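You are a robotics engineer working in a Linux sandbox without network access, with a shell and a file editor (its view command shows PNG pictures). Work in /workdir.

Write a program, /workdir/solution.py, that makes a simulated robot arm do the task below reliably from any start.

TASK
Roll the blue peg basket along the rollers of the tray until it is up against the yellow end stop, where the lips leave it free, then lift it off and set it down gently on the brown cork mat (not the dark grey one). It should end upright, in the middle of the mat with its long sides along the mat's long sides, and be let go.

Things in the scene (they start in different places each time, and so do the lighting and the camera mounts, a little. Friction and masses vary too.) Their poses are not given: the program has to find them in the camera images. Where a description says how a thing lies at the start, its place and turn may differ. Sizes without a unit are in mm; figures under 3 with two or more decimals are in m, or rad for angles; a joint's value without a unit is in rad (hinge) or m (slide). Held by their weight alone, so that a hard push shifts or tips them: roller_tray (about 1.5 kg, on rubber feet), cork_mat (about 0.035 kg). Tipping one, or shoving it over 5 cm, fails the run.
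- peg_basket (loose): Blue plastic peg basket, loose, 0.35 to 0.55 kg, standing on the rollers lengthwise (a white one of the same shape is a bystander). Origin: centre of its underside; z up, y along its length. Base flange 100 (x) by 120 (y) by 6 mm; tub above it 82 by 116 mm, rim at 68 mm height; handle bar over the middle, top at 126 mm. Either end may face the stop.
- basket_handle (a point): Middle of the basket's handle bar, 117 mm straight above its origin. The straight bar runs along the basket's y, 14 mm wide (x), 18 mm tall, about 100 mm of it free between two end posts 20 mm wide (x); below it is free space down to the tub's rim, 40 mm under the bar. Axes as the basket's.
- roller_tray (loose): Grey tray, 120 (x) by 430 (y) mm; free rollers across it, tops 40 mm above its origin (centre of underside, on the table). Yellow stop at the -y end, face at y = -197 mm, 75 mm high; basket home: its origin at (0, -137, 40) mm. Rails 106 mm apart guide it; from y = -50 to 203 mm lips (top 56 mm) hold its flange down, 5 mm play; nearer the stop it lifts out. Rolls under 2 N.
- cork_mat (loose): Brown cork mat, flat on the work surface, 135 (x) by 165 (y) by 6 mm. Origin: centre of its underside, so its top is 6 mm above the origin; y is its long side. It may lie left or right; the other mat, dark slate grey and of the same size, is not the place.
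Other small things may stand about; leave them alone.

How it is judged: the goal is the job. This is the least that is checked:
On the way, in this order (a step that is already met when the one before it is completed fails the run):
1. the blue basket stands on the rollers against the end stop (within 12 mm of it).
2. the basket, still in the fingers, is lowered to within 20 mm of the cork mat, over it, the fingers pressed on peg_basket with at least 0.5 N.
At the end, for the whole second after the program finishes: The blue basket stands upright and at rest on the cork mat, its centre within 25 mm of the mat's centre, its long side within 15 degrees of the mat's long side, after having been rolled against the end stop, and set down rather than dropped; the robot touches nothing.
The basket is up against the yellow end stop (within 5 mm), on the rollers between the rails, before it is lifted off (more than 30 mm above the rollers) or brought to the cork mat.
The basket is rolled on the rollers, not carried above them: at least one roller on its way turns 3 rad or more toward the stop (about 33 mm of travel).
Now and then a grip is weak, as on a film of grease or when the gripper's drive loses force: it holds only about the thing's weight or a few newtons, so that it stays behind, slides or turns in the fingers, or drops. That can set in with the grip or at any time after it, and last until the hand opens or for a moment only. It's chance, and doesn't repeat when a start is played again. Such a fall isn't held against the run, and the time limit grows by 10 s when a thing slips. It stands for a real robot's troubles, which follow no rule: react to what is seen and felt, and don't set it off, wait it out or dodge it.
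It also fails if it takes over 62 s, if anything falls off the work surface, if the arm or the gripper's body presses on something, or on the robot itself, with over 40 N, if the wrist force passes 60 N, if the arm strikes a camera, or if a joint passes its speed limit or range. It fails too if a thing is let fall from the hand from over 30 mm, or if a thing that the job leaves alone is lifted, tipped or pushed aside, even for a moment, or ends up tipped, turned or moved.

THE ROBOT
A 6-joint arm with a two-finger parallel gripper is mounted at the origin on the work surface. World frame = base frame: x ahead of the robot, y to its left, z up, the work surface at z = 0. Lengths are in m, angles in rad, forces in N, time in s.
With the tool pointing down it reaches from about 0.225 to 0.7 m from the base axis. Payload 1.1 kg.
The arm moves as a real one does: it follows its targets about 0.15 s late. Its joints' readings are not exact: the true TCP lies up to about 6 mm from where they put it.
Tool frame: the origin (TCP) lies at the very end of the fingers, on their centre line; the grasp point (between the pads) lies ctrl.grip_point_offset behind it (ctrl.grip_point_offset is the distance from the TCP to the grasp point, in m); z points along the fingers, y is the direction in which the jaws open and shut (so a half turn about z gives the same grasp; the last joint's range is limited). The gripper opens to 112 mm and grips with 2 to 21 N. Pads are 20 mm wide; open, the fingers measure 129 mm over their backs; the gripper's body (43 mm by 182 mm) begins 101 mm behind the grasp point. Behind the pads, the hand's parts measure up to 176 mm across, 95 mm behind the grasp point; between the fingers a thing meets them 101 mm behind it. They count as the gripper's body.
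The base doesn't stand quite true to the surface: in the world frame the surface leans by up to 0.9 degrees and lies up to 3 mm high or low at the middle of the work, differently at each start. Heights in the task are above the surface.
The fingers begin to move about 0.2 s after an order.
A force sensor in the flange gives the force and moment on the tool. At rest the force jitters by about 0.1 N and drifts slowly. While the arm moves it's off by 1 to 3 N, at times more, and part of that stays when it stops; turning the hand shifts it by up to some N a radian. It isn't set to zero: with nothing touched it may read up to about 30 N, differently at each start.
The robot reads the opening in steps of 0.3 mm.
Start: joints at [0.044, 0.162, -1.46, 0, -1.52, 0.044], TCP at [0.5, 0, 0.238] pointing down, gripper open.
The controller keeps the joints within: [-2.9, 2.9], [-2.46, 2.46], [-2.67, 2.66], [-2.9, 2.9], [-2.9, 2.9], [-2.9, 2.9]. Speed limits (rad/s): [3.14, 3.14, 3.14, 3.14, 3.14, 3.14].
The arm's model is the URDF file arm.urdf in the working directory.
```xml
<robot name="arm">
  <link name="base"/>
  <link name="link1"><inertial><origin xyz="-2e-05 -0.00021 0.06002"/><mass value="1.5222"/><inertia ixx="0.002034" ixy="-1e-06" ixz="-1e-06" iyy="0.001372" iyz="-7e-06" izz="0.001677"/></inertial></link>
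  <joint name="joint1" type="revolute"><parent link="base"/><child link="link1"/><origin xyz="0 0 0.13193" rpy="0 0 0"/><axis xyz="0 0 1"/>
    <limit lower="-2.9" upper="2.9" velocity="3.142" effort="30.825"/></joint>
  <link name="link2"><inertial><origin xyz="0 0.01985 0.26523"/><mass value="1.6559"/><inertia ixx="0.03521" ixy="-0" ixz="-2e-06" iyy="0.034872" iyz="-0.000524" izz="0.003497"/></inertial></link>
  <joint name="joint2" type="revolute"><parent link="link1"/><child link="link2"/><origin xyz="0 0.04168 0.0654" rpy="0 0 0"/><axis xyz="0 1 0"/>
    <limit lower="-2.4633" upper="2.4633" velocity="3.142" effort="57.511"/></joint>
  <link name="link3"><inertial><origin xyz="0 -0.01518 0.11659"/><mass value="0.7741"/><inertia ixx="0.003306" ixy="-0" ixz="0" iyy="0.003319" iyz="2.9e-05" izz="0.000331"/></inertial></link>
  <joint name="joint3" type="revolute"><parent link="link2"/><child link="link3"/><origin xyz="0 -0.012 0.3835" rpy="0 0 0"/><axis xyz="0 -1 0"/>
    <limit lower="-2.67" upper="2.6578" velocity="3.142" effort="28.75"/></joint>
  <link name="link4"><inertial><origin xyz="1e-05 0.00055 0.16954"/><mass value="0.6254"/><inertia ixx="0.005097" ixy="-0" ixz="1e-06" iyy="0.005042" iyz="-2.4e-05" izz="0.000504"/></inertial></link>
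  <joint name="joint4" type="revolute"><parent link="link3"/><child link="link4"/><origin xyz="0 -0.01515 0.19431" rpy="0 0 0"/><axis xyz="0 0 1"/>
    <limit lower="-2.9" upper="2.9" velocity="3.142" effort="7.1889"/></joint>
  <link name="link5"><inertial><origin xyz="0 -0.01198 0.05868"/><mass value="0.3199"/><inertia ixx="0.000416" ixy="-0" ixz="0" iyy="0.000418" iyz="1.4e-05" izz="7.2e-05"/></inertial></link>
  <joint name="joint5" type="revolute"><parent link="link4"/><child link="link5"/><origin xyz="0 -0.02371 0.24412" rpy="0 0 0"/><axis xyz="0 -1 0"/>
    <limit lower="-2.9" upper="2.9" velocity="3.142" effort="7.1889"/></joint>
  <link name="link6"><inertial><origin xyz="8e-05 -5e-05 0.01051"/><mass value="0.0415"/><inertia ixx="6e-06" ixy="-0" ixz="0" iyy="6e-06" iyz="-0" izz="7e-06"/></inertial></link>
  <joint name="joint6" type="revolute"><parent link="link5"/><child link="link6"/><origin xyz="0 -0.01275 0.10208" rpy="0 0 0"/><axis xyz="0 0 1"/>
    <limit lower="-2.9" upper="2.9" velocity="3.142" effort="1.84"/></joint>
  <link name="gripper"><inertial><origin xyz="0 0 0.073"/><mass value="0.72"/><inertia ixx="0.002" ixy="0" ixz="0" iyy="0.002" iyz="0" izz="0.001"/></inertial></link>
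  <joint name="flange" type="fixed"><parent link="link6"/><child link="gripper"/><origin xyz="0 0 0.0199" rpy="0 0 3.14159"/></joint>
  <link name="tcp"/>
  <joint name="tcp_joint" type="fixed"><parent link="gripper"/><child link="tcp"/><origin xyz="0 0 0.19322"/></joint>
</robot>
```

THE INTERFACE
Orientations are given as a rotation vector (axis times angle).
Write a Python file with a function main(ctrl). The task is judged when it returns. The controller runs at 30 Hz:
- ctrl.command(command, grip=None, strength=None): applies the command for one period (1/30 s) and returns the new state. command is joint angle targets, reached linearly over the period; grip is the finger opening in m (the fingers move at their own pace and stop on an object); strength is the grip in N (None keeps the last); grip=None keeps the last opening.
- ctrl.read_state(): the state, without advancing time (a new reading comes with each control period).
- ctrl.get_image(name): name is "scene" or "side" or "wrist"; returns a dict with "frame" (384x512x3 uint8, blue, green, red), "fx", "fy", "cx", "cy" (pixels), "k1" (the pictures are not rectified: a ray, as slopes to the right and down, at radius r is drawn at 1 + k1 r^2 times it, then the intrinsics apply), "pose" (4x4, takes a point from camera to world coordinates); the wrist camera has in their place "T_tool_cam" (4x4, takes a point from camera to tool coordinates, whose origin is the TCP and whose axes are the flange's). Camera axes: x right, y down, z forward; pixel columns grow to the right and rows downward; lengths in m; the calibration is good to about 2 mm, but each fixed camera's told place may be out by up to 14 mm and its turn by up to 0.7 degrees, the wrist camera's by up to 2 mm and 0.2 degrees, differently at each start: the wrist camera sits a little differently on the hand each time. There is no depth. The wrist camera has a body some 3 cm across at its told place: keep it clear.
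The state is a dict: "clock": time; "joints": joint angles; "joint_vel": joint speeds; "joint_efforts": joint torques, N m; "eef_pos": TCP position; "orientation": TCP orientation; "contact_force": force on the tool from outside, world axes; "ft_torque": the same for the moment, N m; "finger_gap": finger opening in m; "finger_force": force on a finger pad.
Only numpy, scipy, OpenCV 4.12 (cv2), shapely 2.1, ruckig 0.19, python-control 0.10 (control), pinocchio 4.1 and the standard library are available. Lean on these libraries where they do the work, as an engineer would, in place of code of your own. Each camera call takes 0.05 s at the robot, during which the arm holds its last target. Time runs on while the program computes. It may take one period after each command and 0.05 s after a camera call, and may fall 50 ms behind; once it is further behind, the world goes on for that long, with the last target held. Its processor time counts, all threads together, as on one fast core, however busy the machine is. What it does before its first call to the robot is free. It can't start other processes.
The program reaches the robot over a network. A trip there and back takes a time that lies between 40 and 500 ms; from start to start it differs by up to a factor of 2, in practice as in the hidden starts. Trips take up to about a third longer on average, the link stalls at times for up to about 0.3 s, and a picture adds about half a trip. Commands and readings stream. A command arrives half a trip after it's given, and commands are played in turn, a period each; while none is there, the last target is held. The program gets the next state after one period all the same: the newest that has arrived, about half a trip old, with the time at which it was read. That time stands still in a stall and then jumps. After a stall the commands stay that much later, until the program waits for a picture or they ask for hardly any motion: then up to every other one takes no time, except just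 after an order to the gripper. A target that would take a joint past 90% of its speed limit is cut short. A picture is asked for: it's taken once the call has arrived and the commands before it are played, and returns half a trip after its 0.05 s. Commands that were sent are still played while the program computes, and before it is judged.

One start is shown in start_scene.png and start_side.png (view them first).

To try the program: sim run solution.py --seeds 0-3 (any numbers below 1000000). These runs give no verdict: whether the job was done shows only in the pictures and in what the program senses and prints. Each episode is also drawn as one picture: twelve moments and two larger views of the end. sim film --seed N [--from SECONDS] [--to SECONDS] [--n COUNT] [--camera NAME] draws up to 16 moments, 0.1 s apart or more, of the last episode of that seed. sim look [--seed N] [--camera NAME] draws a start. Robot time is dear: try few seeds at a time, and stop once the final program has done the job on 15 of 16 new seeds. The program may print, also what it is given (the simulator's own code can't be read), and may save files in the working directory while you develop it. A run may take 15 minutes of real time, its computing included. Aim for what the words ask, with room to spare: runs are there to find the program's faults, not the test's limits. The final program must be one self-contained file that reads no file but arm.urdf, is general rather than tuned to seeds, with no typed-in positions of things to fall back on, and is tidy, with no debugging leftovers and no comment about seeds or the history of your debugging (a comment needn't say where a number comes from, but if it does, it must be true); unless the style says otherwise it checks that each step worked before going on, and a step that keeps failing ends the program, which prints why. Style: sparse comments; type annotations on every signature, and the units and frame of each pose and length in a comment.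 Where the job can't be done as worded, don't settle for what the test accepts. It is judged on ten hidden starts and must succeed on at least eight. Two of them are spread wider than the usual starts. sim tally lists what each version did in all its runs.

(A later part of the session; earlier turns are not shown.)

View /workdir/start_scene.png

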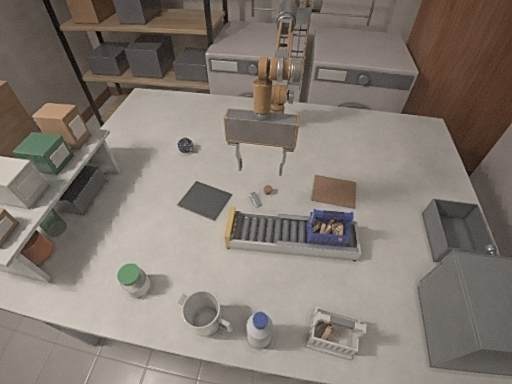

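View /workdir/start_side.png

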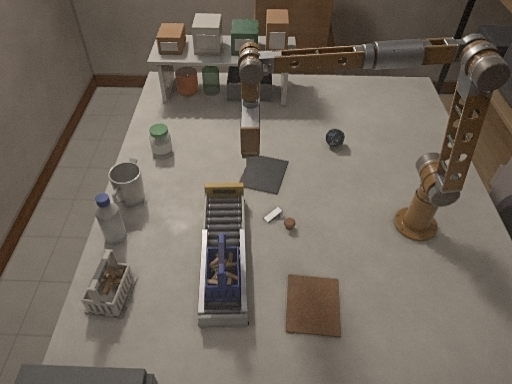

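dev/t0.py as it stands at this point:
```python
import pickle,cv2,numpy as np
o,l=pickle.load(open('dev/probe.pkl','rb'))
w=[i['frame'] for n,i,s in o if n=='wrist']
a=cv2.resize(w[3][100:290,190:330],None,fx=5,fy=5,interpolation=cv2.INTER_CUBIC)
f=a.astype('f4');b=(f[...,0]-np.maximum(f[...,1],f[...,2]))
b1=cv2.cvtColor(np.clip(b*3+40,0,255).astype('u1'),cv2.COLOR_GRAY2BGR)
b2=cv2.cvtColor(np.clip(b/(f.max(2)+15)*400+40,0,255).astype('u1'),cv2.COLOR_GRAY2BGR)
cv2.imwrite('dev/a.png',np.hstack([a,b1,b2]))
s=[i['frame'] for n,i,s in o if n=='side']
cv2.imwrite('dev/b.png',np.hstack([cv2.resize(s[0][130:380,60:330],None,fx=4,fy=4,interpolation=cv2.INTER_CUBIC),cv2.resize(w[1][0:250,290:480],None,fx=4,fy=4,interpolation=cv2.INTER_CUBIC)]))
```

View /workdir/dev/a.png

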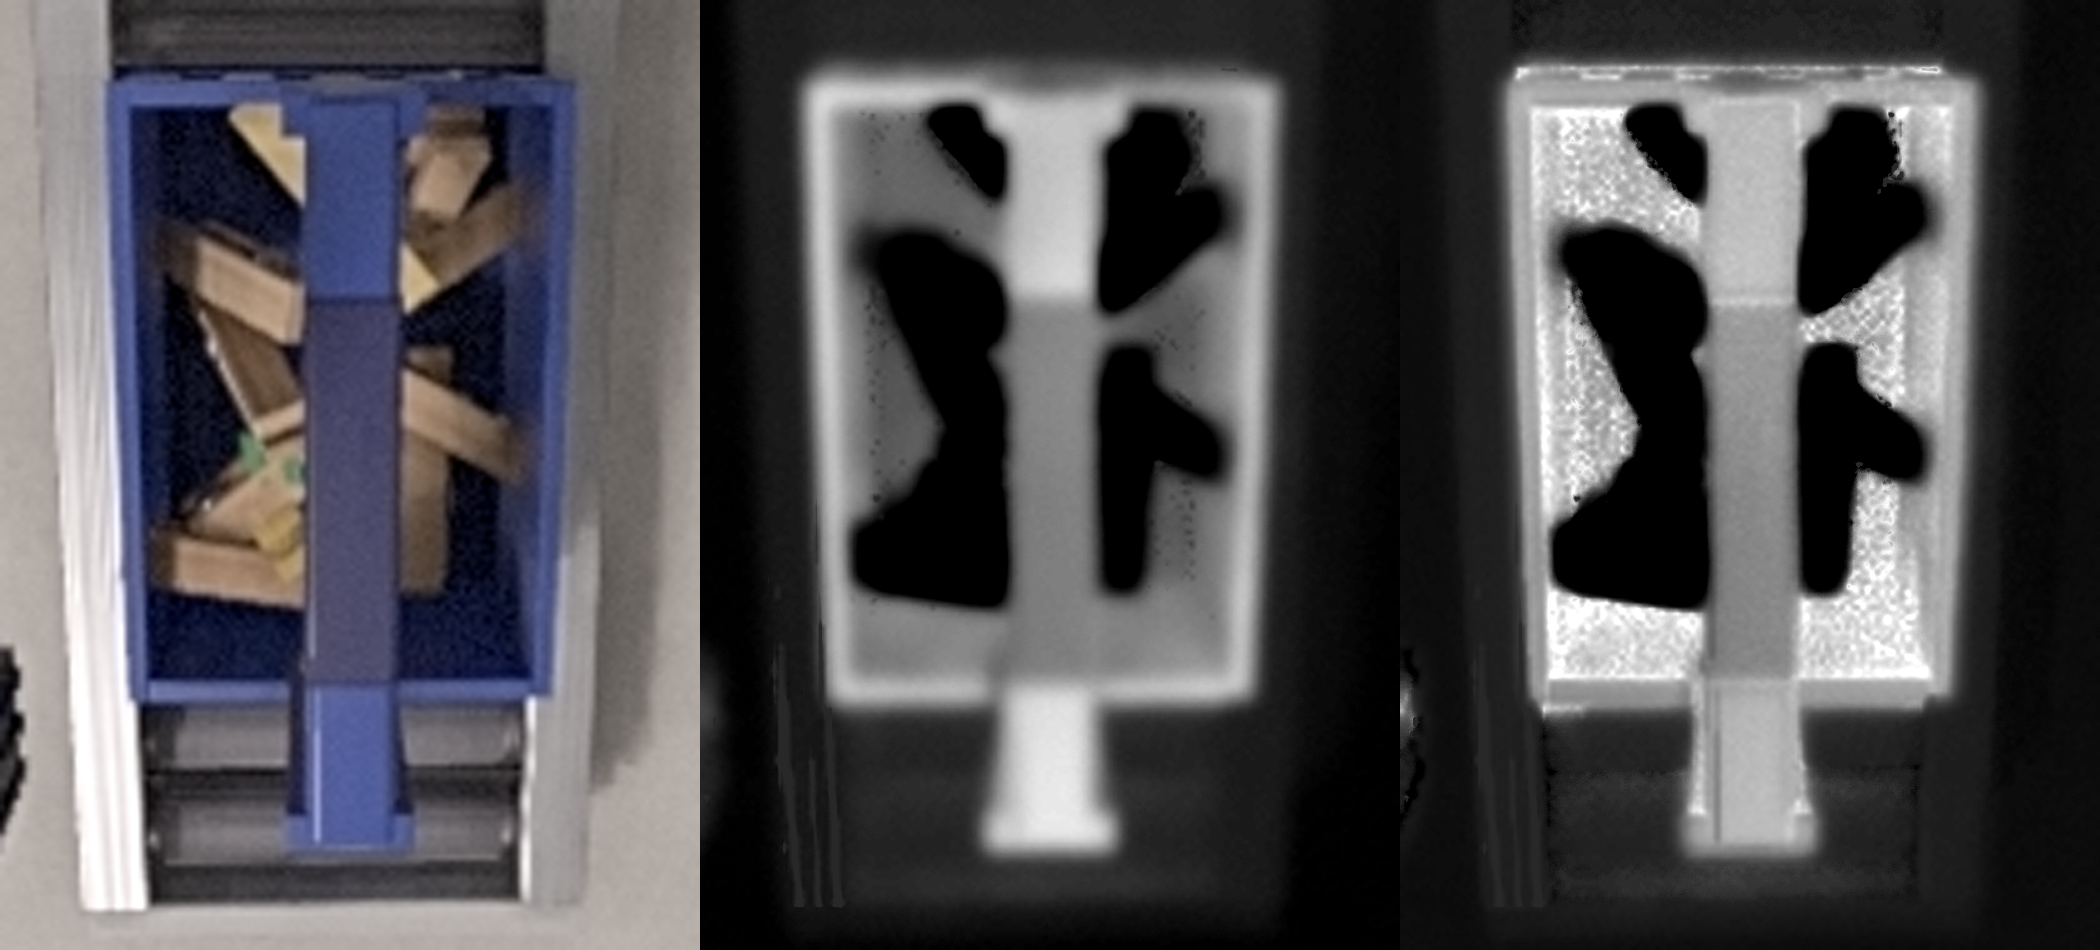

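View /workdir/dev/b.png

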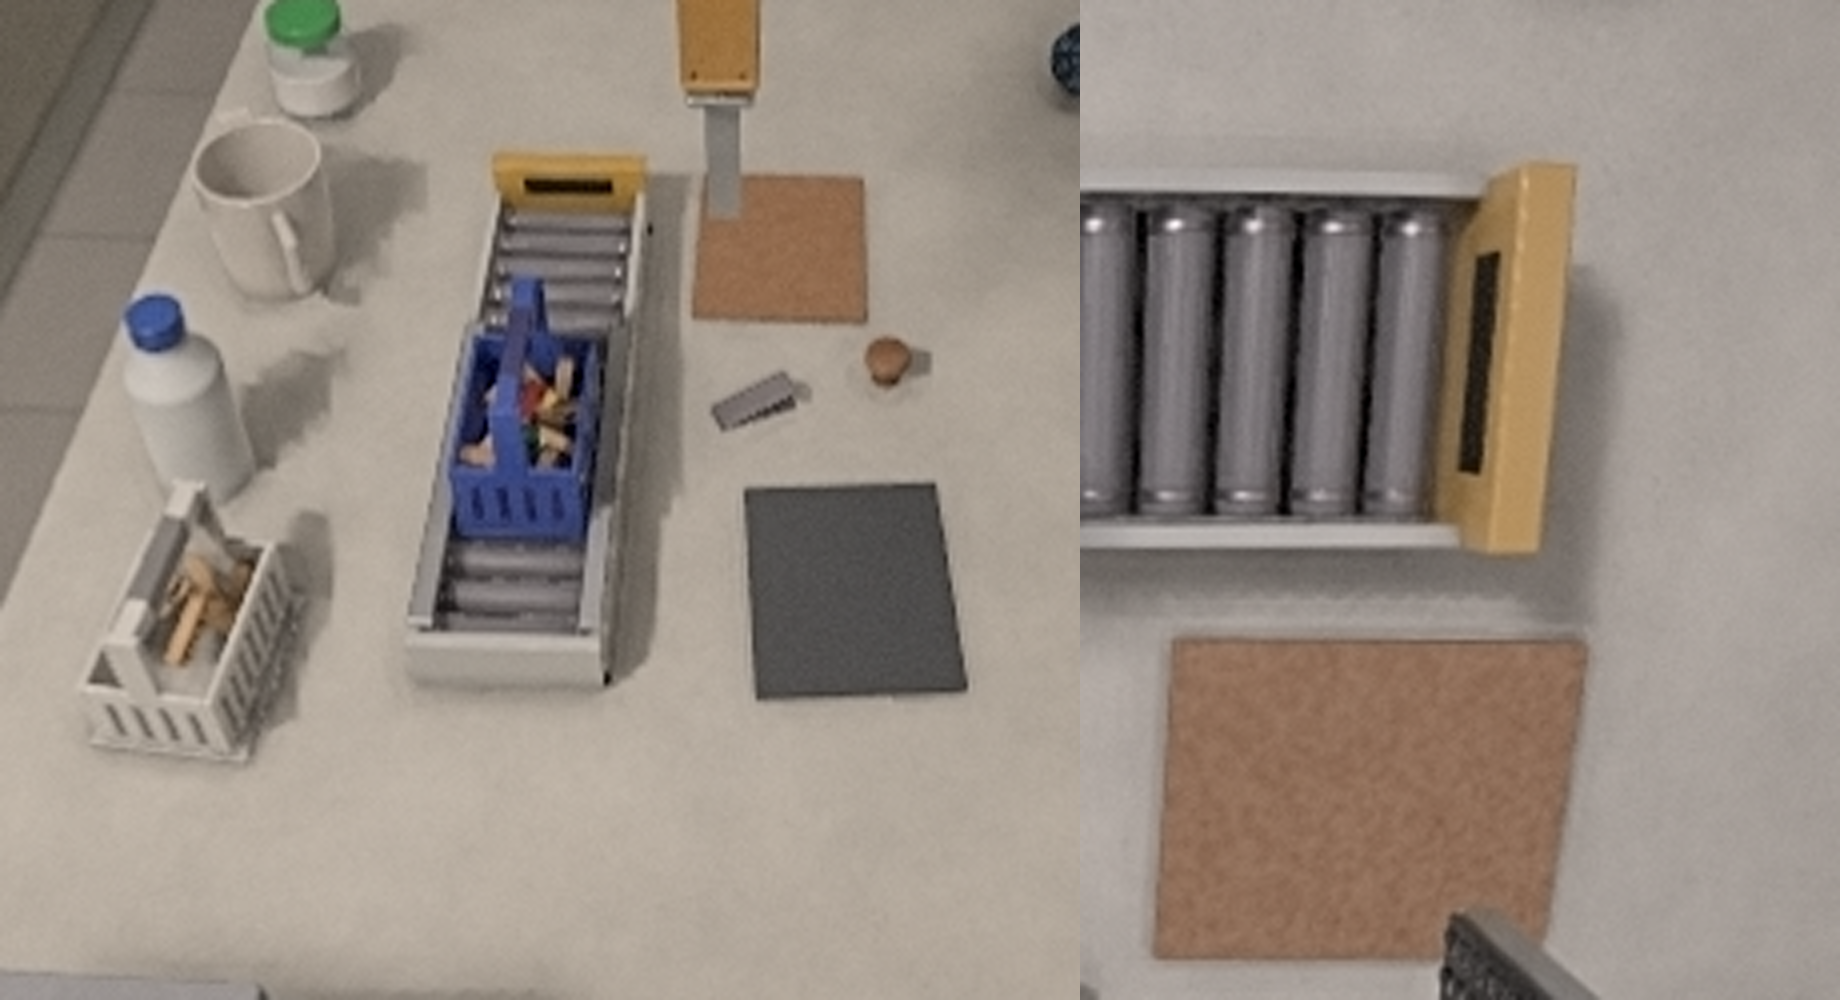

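```bash
cd /workdir; for s in $(seq 2 37); do for c in scene wrist side; do [ -f dev/look_${s}_$c.png ] || { p=$(sim look --seed $s --camera $c | sed 's/picture: //'); mv $p dev/look_${s}_$c.png; }; done; done
cat > dev/t1.py <<'E'
import cv2,numpy as np
H=np.zeros((3,256,60))
for k,c in enumerate(['scene','side','wrist']):
  for s in range(2,38):
    f=cv2.GaussianBlur(cv2.imread(f'dev/look_{s}_{c}.png'),(0,0),1).astype('f4')
    roi={'scene':f[160:290,110:380],'side':f[140:370,150:380],'wrist':f[:300]}[c]
    g=np.median(roi.reshape(-1,3),0);r=np.clip(roi/g*160,0,255)/255
    h=cv2.cvtColor(r.astype('f4'),cv2.COLOR_BGR2HSV)
    m=(h[...,1]>.2)&(h[...,0]<60)&(h[...,2]>.15)
    np.add.at(H[k],((h[...,1][m]*255).astype(int),h[...,0][m].astype(int)),1)
im=np.hstack([cv2.resize(np.log1p(x)/np.log1p(x.max())*255,(600,768),interpolation=0) for x in H]).astype('u1')
im=cv2.applyColorMap(im,cv2.COLORMAP_JET)
for x in range(0,1800,100):cv2.line(im,(x,0),(x,768),(255,255,255))
for y in range(1,10):cv2.line(im,(0,int(y*76.8)),(1800,int(y*76.8)),(255,255,255))
cv2.imwrite('dev/a.png',im)
ims=[cv2.imread(f'dev/look_{s}_scene.png')[100:370,80:420] for s in range(14,38)]
cv2.imwrite('dev/b.png',np.vstack([np.hstack(ims[i:i+6]) for i in range(0,24,6)]))
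E
python3 dev/t1.py
```

View /workdir/dev/a.png

View /workdir/dev/b.png

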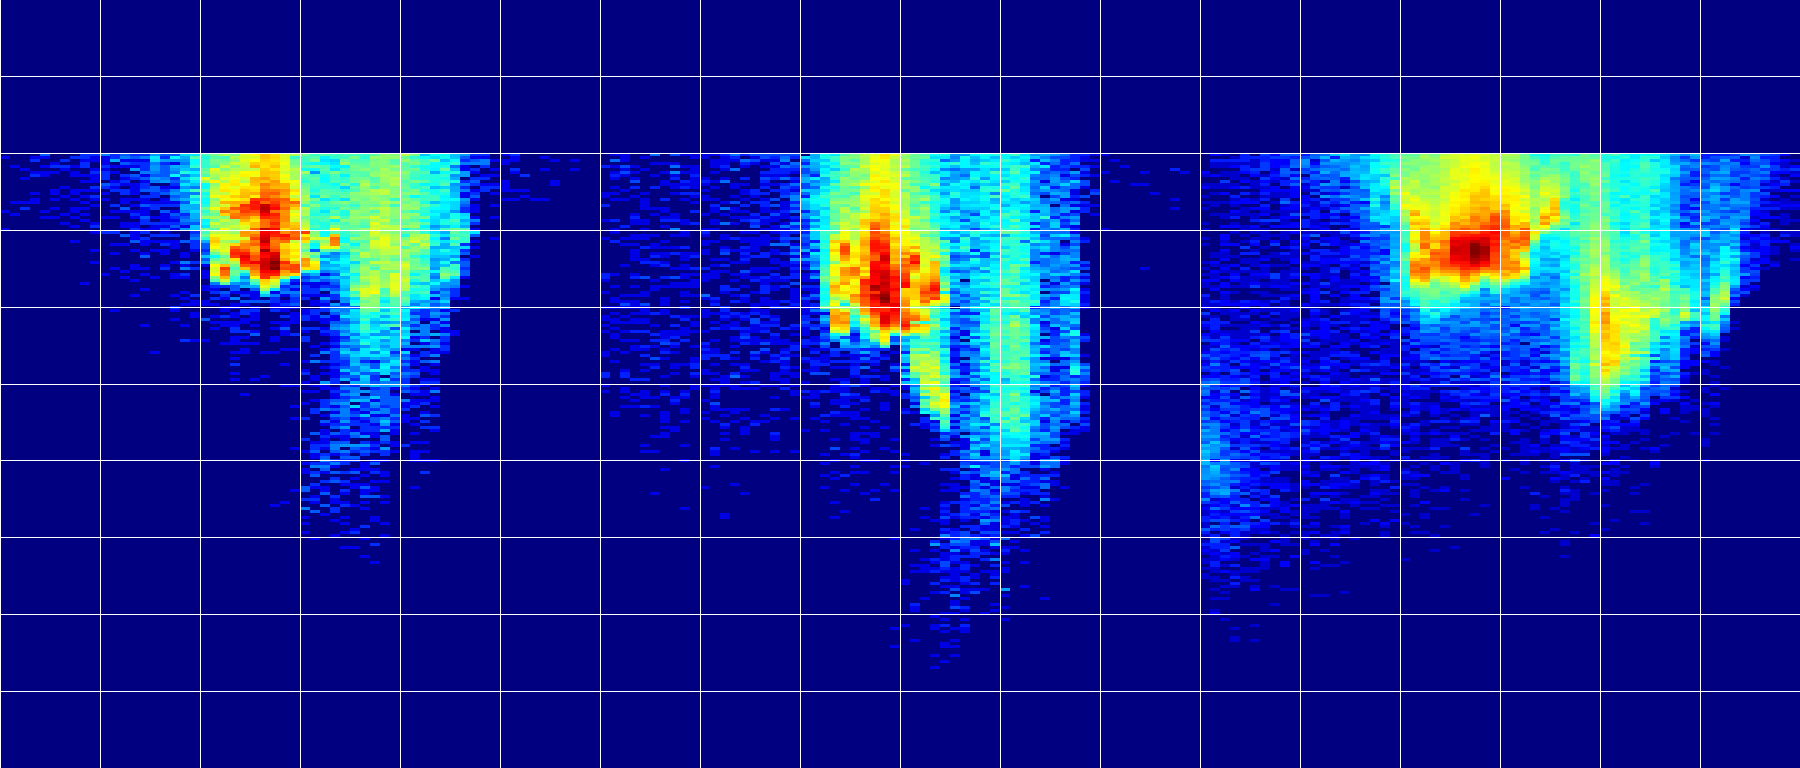

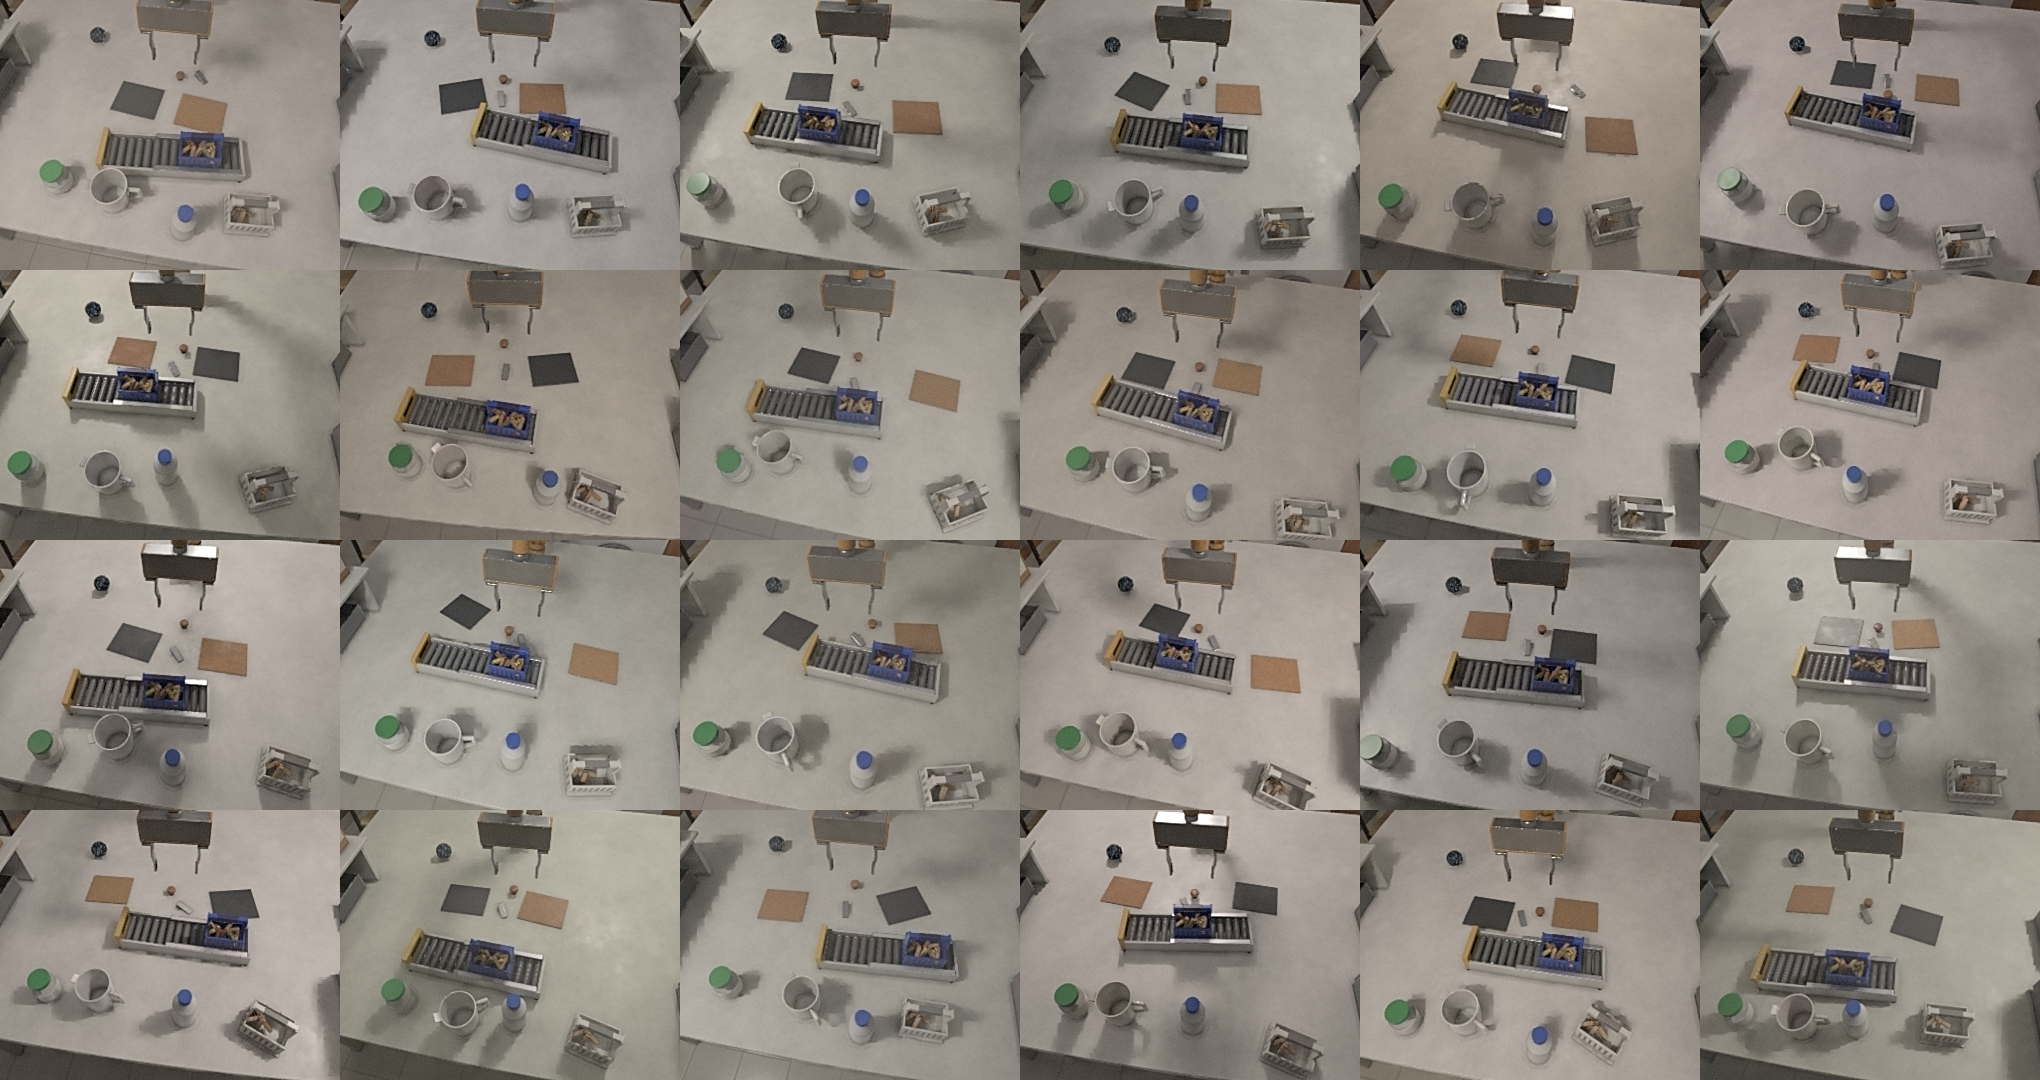

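```bash
cd /workdir; cat > dev/vision.py <<'E'
from __future__ import annotations

import itertools
from dataclasses import dataclass
from typing import Any, Callable, Iterator

import cv2
import numpy as np
import pinocchio as pin

Array = np.ndarray
UP = np.array([0.0, 0.0, 1.0])

# Sizes of the things, m.
ROLLER_TOP = 0.040
MAT_TOP = 0.006
STOP_TOP = 0.075
STOP_THICKNESS = 0.018
BASKET_HALF_LENGTH = 0.060
TUB_HALF_LENGTH = 0.058
RIM_HEIGHT = 0.068
HANDLE_HEIGHT = 0.117


def pose(position: Array, yaw: float) -> Array:
    """Upright 4x4 pose at position (m), turned by yaw (rad) about z."""
    T = np.eye(4)
    T[:3, :3] = pin.exp3(yaw * UP)
    T[:3, 3] = position
    return T


def apply(T: Array, points: Array) -> Array:
    """Points (m) taken from the frame of the pose T to its parent frame."""
    return points @ T[:3, :3].T + T[:3, 3]


def yaw_of(T: Array) -> float:
    """Turn (rad) about world z that takes world y to the heading of the pose's y axis."""
    return float(np.arctan2(-T[0, 1], T[1, 1]))


def tilt_of(T: Array) -> float:
    """Angle (rad) between the pose's z axis and world z."""
    return float(np.arccos(np.clip(T[2, 2], -1.0, 1.0)))


def wrap_half_turn(angle: float) -> float:
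    """The angle (rad) brought within a quarter turn of zero by half turns."""
    return (angle + np.pi / 2) % np.pi - np.pi / 2


class View:
    """A picture with its camera model; T is the camera's pose in the world frame (m)."""

    def __init__(self, image: dict[str, Any], T: Array) -> None:
        self.T = T
        self.focal = np.array([image["fx"], image["fy"]])
        self.centre = np.array([image["cx"], image["cy"]])
        self.k1 = image["k1"]
        frame = cv2.GaussianBlur(image["frame"], (0, 0), 0.7).astype(np.float32)
        # Most of each picture is the pale work surface, which serves as the white reference.
        white = np.median(frame[::8, ::8].reshape(-1, 3), axis=0)
        self.bgr = cv2.multiply(frame, (*(1.0 / white).tolist(), 0.0))
        self.hsv = cv2.cvtColor(self.bgr, cv2.COLOR_BGR2HSV)
        self.size = np.array(frame.shape[1::-1])

    def project(self, points: Array) -> Array:
        """Pixels of points given in the world frame (m)."""
        local = (points - self.T[:3, 3]) @ self.T[:3, :3]
        slopes = local[..., :2] / np.maximum(local[..., 2:], 1e-3)
        r2 = np.minimum(np.sum(slopes**2, axis=-1, keepdims=True), 2.0)
        return slopes * (1 + self.k1 * r2) * self.focal + self.centre

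    def on_plane(self, pixel: Array, height: float) -> Array:
        """World point (m) at which the pixel's ray reaches the given world height (m)."""
        drawn = (pixel - self.centre) / self.focal
        slopes = drawn
        for _ in range(5):
            slopes = drawn / (1 + self.k1 * slopes @ slopes)
        ray = self.T[:3, :3] @ np.append(slopes, 1.0)
        return self.T[:3, 3] + ray * (height - self.T[2, 3]) / min(ray[2], -1e-3)


def blue_masks(view: View) -> Iterator[Array]:
    for saturation in (0.2, 0.4):
        mask = cv2.inRange(view.hsv, (200, saturation, 0.1), (265, 1.0, 9.0))
        yield cv2.morphologyEx(mask, cv2.MORPH_CLOSE, np.ones((3, 3), np.uint8))


def yellow_masks(view: View) -> Iterator[Array]:
    for hue in (26, 33, 39):
        yield cv2.inRange(view.hsv, (hue, 0.22, 0.2), (65, 1.0, 9.0))


def cork_masks(view: View) -> Iterator[Array]:
    for hue, saturation in ((30, 0.18), (36, 0.18), (44, 0.18), (44, 0.1)):
        mask = cv2.inRange(view.hsv, (10, saturation, 0.3), (hue, 1.0, 9.0))
        yield cv2.morphologyEx(mask, cv2.MORPH_OPEN, np.ones((3, 3), np.uint8))


CORNER_SIDES = np.array(list(itertools.product((0, 1), repeat=3)))


class Shape:
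    """A thing as boxes (low and high corner, m, own frame) of one colour.

    weights mix blue, green and red into a channel that is higher on the thing than around it.
    Edges lower than edge_floor (m, own frame) are hidden by other things and not used.
    """

    def __init__(self, boxes: list, masks: Callable[[View], Iterator[Array]],
                 weights: tuple[float, float, float], edge_floor: float = -1.0) -> None:
        self.boxes = np.array(boxes)
        self.masks = masks
        self.weights = np.array(weights, np.float32)
        self.corners = np.concatenate([box[CORNER_SIDES, np.arange(3)] for box in self.boxes])
        self.middle = (self.corners.min(axis=0) + self.corners.max(axis=0)) / 2
        rows = []
        for index, box in enumerate(self.boxes):
            for along, sides in itertools.product(range(3), itertools.product((0, 1), repeat=2)):
                across = [axis for axis in range(3) if axis != along]
                normals = np.eye(3)[across] * (2 * np.array(sides)[:, None] - 1)
                for s in np.arange(box[0, along] + 0.004, box[1, along] - 0.003, 0.004):
                    point = np.full(3, s)
                    point[across] = box[sides, across]
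                    if point[2] > edge_floor:
                        rows.append((point, np.eye(3)[along], normals, index))
        self.points, self.tangents, self.normals, self.owner = map(np.array, zip(*rows))

    def outline(self, eye: Array) -> Array:
        """Indices of the edge points on the outline as seen from eye (m, own frame)."""
        facing = np.einsum("nij,nj->ni", self.normals, eye - self.points) > 0
        index = np.flatnonzero(facing[:, 0] != facing[:, 1])
        rays = self.points[index] - eye
        rays[np.abs(rays) < 1e-9] = 1e-9
        crossings = (self.boxes[:, :, None] - eye) / rays
        enter, leave = crossings.min(axis=1).max(axis=-1), crossings.max(axis=1).min(axis=-1)
        overlap = (enter < leave) & (np.arange(len(self.boxes))[:, None] != self.owner[index])
        # An edge shows against the open top of a box behind it, but not against its sides.
        through_top = (crossings[:, 1, :, 2] >= enter) & (enter > 1.1)
        overlap &= ~through_top
        return index[~overlap.any(axis=0)]


def basket_shape(flange_half_width: float) -> Shape:
    """The basket, with as much of its flange's width (m, each side) as can be seen."""
    return Shape([[(-flange_half_width, -0.060, 0.0), (flange_half_width, 0.060, 0.006)],
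                  [(-0.041, -0.058, 0.006), (0.041, 0.058, RIM_HEIGHT)],
                  [(-0.007, -0.058, 0.108), (0.007, 0.058, 0.126)],
                  [(-0.010, -0.058, RIM_HEIGHT), (0.010, -0.051, 0.126)],
                  [(-0.010, 0.051, RIM_HEIGHT), (0.010, 0.058, 0.126)]],
                 blue_masks, (1.0, -0.5, -0.5))


BASKET = basket_shape(0.050)
BASKET_UNDER_LIPS = basket_shape(0.042)
MAT = Shape([[(-0.0675, -0.0825, 0.0), (0.0675, 0.0825, MAT_TOP)]], cork_masks, (-1.0, 0.0, 1.0))
# The stop's origin is on the surface below the middle of the plate; its y runs along the tray.
STOP = Shape([[(-0.060, -STOP_THICKNESS / 2, 0.035), (0.060, STOP_THICKNESS / 2, STOP_TOP)]],
             yellow_masks, (-1.0, 1.0, 0.0), edge_floor=0.05)


@dataclass
class Match:
    T: Array  # pose of the thing in the world frame, m
    score: float  # 0 to 1


def hull_centre(hull: Array) -> tuple[Array, float]:
    """Centroid (px) and area (px^2) of a convex polygon."""
    m = cv2.moments(hull)
    return np.array([m["m10"], m["m01"]]) / max(m["m00"], 1e-6), m["m00"]


def silhouette(view: View, shape: Shape, T: Array) -> Array:
    """Convex outline (px) of the shape at the world pose T (m)."""
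    return cv2.convexHull(view.project(apply(T, shape.corners)).astype(np.float32))


def search(view: View, shape: Shape, height: float, near: Array | None = None,
           within: float = 0.08) -> list[Match]:
    """Upright poses at a world height (m) that explain a patch of the shape's colour, best first.

    If near is given (m, world), only patches within `within` (m) of it count.
    """
    matches = []
    for mask in shape.masks(view):
        for contour in cv2.findContours(mask, cv2.RETR_EXTERNAL, cv2.CHAIN_APPROX_SIMPLE)[0]:
            if len(contour) < 4 or cv2.contourArea(contour) < 40:
                continue
            hull = cv2.convexHull(contour).astype(np.float32)
            centre, area = hull_centre(hull)
            level = height + shape.middle[2]
            seen = view.on_plane(centre, level)
            if near is not None and np.linalg.norm(seen[:2] - near[:2]) > within:
                continue
            if not REACH[0] < np.linalg.norm(seen[:2]) < REACH[1]:
                continue
            start = np.append(seen[:2], height)
            if not 0.3 < area / hull_centre(silhouette(view, shape, pose(start, 0.0)))[1] < 2.5:
                continue
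            options = []
            for yaw in np.radians(np.arange(-90, 90, 10)):
                model = silhouette(view, shape, pose(start, yaw))
                model_centre, model_area = hull_centre(model)
                common = cv2.intersectConvexConvex(hull, model + (centre - model_centre).astype(np.float32))[0]
                options.append((common / (area + model_area - common), yaw, model_centre))
            score, yaw, model_centre = max(options, key=lambda option: option[0])
            matches.append(Match(pose(start + seen - view.on_plane(model_centre, level), yaw), score))
    return sorted(matches, key=lambda match: -match.score)


REACH = (0.18, 0.80)


def refine(views: list[View], shape: Shape, T: Array, height_sd: float, tilt_sd: float) -> Match:
    """Fit the shape's outline to colour edges, from the world pose T (m).

    The height and tilt of T are trusted to height_sd (m) and tilt_sd (rad).
    The score is the share of the outline that lies on an edge.
    """
    channels = [view.bgr @ shape.weights for view in views]
    prior = np.diag(1 / np.array([0.05, 0.05, height_sd, tilt_sd, tilt_sd, 0.5]) ** 2)
    T, moved, score = T.copy(), np.zeros(6), 0.0
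    for radius in (12, 10, 8, 6, 4, 3, 3, 2, 2):
        pivot = apply(T, shape.middle)
        parts = [edge_errors(view, channel, shape, T, pivot, radius) for view, channel in zip(views, channels)]
        J, errors, found = (np.concatenate(part) for part in zip(*parts))
        if found.sum() < 10:
            return Match(T, 0.0)
        score = float(np.mean(found & (np.abs(errors) < 1.5)))
        step = np.zeros(6)
        for _ in range(3):
            weights = found * EDGE_WEIGHT / (1 + ((errors - J @ step) / (0.35 * radius)) ** 2)
            step = np.linalg.solve(J.T * weights @ J + prior, J.T @ (weights * errors) - prior @ moved)
        moved += step
        turn = pin.exp3(step[3:])
        T[:3, :3] = turn @ T[:3, :3]
        T[:3, 3] = pivot + turn @ (T[:3, 3] - pivot) + step[:3]
    return Match(T, score)


EDGE_WEIGHT = 0.3


def edge_errors(view: View, channel: Array, shape: Shape, T: Array, pivot: Array,
                radius: int) -> tuple[Array, Array, Array]:
    """Per outline point: Jacobian, distance (px) to the edge within radius (px), and if one is there.

    T is the shape's world pose; the Jacobian is for shifts (m) and turns (rad) about the world point pivot (m).
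    """
    index = shape.outline(apply(np.linalg.inv(T), view.T[:3, 3]))
    points = apply(T, shape.points[index])
    pixels = view.project(points)
    inside = np.all((pixels > 3) & (pixels < view.size - 4), axis=1)
    index, points, pixels = index[inside], points[inside], pixels[inside]
    if not len(index):
        return np.zeros((0, 6)), np.zeros(0), np.zeros(0, bool)
    gradient = (view.project(points[:, None] + 1e-4 * np.eye(3)) - pixels[:, None]) / 1e-4
    tangent = np.einsum("ni,nij->nj", shape.tangents[index] @ T[:3, :3].T, gradient)
    outward = np.einsum("ni,nij->nj", shape.normals[index].sum(axis=1) @ T[:3, :3].T, gradient)
    normal = tangent[:, ::-1] * (1, -1) / (np.linalg.norm(tangent, axis=1, keepdims=True) + 1e-9)
    normal *= np.sign(np.sum(normal * outward, axis=1, keepdims=True))
    offsets = np.arange(-radius - 2, radius + 3)
    scan = (pixels[:, None] + offsets[:, None] * normal[:, None]).astype(np.float32)
    profile = cv2.remap(channel, scan, None, cv2.INTER_LINEAR, borderMode=cv2.BORDER_REPLICATE)
    drop = profile[:, :-2] - profile[:, 2:]
    offsets = offsets[2:-2]
    before, middle, after = drop[:, :-2], drop[:, 1:-1], drop[:, 2:]
    peaks = np.where((middle >= before) & (middle > after), middle, 0.0)
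    best = np.arange(len(index)), np.argmax(peaks * (1 - 0.5 * (offsets / radius) ** 2), axis=1)
    found = peaks[best] > 0.025
    curvature = np.minimum(before[best] - 2 * middle[best] + after[best], -1e-6)
    errors = np.where(found, offsets[best[1]] + 0.5 * (before[best] - after[best]) / curvature, 0.0)
    shift = np.einsum("nij,nj->ni", gradient, normal)
    return np.hstack([shift, np.cross(points - pivot, shift)]), errors, found
E
cat > dev/viz.py <<'E'
import cv2,numpy as np
def draw(V,frame,view,items,S=3,crop=None):
    im=cv2.resize(frame,None,fx=S,fy=S,interpolation=cv2.INTER_CUBIC)
    for sh,T in items:
        idx=sh.outline(V.apply(np.linalg.inv(T),view.T[:3,3]))
        for p in view.project(V.apply(T,sh.points[idx])):
            if np.abs(p).max()<2000: cv2.circle(im,tuple(((p+.5)*S-.5).round().astype(int)),1,(0,255,0),-1)
    return im
E
cat > dev/t2.py <<'E'
import sys,pickle,time;sys.path.insert(0,'dev')
import vision as V,numpy as np,cv2,pinocchio as pin
from viz import draw
np.set_printoptions(precision=4,suppress=True,linewidth=200)
o,l=pickle.load(open('dev/probe.pkl','rb'))
ims=[]
for k,(n,i,s) in enumerate(o):
    if n=='wrist':
        T=np.eye(4);T[:3,:3]=pin.exp3(np.array(s['orientation']));T[:3,3]=s['eef_pos'];T=T@i['T_tool_cam']
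    else:T=i['pose']
    t=time.process_time();v=V.View(i,T);items=[]
    print(k,n,'view',round(time.process_time()-t,3))
    for nm,sh,h in(('basket',V.BASKET_UNDER_LIPS,.04),('stop',V.STOP,0),('mat',V.MAT,0)):
        t=time.process_time();ms=V.search(v,sh,h);t1=time.process_time()
        if not ms:continue
        r=V.refine([v],sh,ms[0].T,.005,.01)
        print('  ',nm,len(ms),round(ms[0].score,2),ms[0].T[:3,3],'->',r.T[:3,3],round(np.degrees(V.yaw_of(r.T)),1),round(np.degrees(V.tilt_of(r.T)),1),round(r.score,2),round(t1-t,3),round(time.process_time()-t1,3))
        items.append((sh,r.T))
    ims.append(draw(V,i['frame'],v,items,2))
    if k in(0,1):
        h=v.hsv;m=cv2.inRange(h,(200,.4,.1),(265,1,9));n_,l_,st,c=cv2.connectedComponentsWithStats(m)
        for j in range(1,n_):
            if st[j,4]>50:print('   blob',st[j,4],[v.on_plane(c[j],z)[:2] for z in(.14,.17,.2)])
cv2.imwrite('dev/a.png',np.vstack([np.hstack(ims[3:5]),np.hstack(ims[5:7])]))
E
python3 dev/t2.py
```

View /workdir/dev/a.png

```text
0 scene view 0.013
   basket 1 0.92 [0.6341 0.1104 0.04  ] -> [0.6376 0.1107 0.0408] 3.5 0.4 0.89 0.005 0.008
   stop 5 0.77 [ 0.6446 -0.1586  0.    ] -> [ 0.6397 -0.1604 -0.0004] 2.2 0.0 1.0 0.008 0.004
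   mat 7 0.9 [ 0.4789 -0.1483  0.    ] -> [ 0.4745 -0.1492 -0.0054] 0.4 0.3 0.97 0.011 0.005
   blob 251 [array([0.6294, 0.1175]), array([0.6478, 0.1157]), array([0.6663, 0.1138])]
   blob 236 [array([0.7025, 0.0948]), array([0.7178, 0.0939]), array([0.7331, 0.0931])]
   blob 126 [array([0.8577, 0.1017]), array([0.8663, 0.1006]), array([0.8748, 0.0995])]
1 side view 0.005
   basket 2 0.94 [0.6339 0.1093 0.04  ] -> [0.6375 0.1041 0.0384] 0.5 0.2 0.93 0.004 0.007
   stop 6 0.87 [ 0.6389 -0.1677 -0.    ] -> [ 0.6391 -0.171  -0.0005] -0.6 0.0 1.0 0.009 0.004
   mat 9 0.93 [ 0.4686 -0.1528 -0.    ] -> [ 0.4705 -0.1525  0.0019] 0.3 0.2 0.96 0.012 0.005
   blob 1311 [array([0.6241, 0.1636]), array([0.6176, 0.1879]), array([0.611 , 0.2123])]
   blob 140 [array([0.881 , 0.0728]), array([0.8647, 0.1005]), array([0.8484, 0.1282])]
2 wrist view 0.004
   basket 2 0.98 [0.6297 0.1031 0.04  ] -> [0.632  0.1056 0.0353] 0.4 0.9 0.78 0.005 0.007
   stop 5 0.84 [ 0.6307 -0.1658  0.    ] -> [ 0.6342 -0.1669 -0.    ] 0.2 0.0 1.0 0.007 0.004
   mat 6 0.98 [ 0.4677 -0.1532  0.    ] -> [ 0.4655 -0.1565 -0.0086] -0.4 0.3 0.94 0.011 0.005
3 wrist view 0.003
   basket 3 0.98 [0.6297 0.1031 0.04  ] -> [0.6306 0.1052 0.0381] 0.3 0.5 0.84 0.005 0.007
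   stop 5 0.84 [ 0.6326 -0.166   0.    ] -> [ 0.6334 -0.1692 -0.0041] 0.1 0.0 0.94 0.007 0.004
   mat 9 0.97 [ 0.4684 -0.1529  0.    ] -> [ 0.4652 -0.1561 -0.0087] -0.3 0.2 0.93 0.012 0.005
4 wrist view 0.003
   basket 2 0.98 [0.6301 0.103  0.04  ] -> [0.6309 0.1058 0.0412] -0.1 0.5 0.85 0.004 0.007
   stop 5 0.87 [ 0.633 -0.165  0.   ] -> [ 0.6339 -0.1704 -0.0015] -0.1 0.0 1.0 0.008 0.003
   mat 4 0.78 [ 0.4671 -0.1347  0.    ] -> [ 0.4519 -0.1377  0.    ] -90.4 0.0 0.62 0.008 0.004
5 wrist view 0.003
   basket 2 0.98 [0.6295 0.1057 0.04  ] -> [0.6303 0.107  0.0386] 0.0 0.6 0.73 0.004 0.007
   stop 1 0.25 [0.3444 0.4082 0.    ] -> [0.3444 0.4082 0.    ] 10.0 0.0 0.0 0.005 0.001
6 side view 0.003
   basket 2 0.94 [0.6337 0.1094 0.04  ] -> [0.6374 0.1044 0.0388] 0.4 0.2 0.91 0.004 0.007
   stop 4 0.67 [-0.1707 -0.7588  0.    ] -> [-0.1816 -0.779   0.0005] 42.6 0.0 0.91 0.008 0.004
   mat 6 0.96 [ 0.4706 -0.1546 -0.    ] -> [ 0.4704 -0.1537  0.0009] -0.1 0.1 1.0 0.011 0.005
7 scene view 0.003
   basket 1 0.92 [0.6342 0.1107 0.04  ] -> [0.6377 0.1104 0.041 ] 4.0 0.3 0.86 0.004 0.006
   stop 4 0.84 [-0.0888  0.3398  0.    ] -> [-0.1108  0.3428  0.0002] 6.2 0.0 0.98 0.007 0.004
   mat 8 0.91 [ 0.479  -0.1483  0.    ] -> [ 0.4752 -0.1491 -0.0048] 0.2 0.3 0.96 0.013 0.005
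8 wrist view 0.003
   basket 2 0.97 [0.6297 0.1048 0.04  ] -> [0.6303 0.1072 0.039 ] -0.0 0.7 0.74 0.004 0.007
   stop 1 0.25 [0.3537 0.4169 0.    ] -> [0.3537 0.4169 0.    ] 10.0 0.0 0.0 0.005 0.001
```

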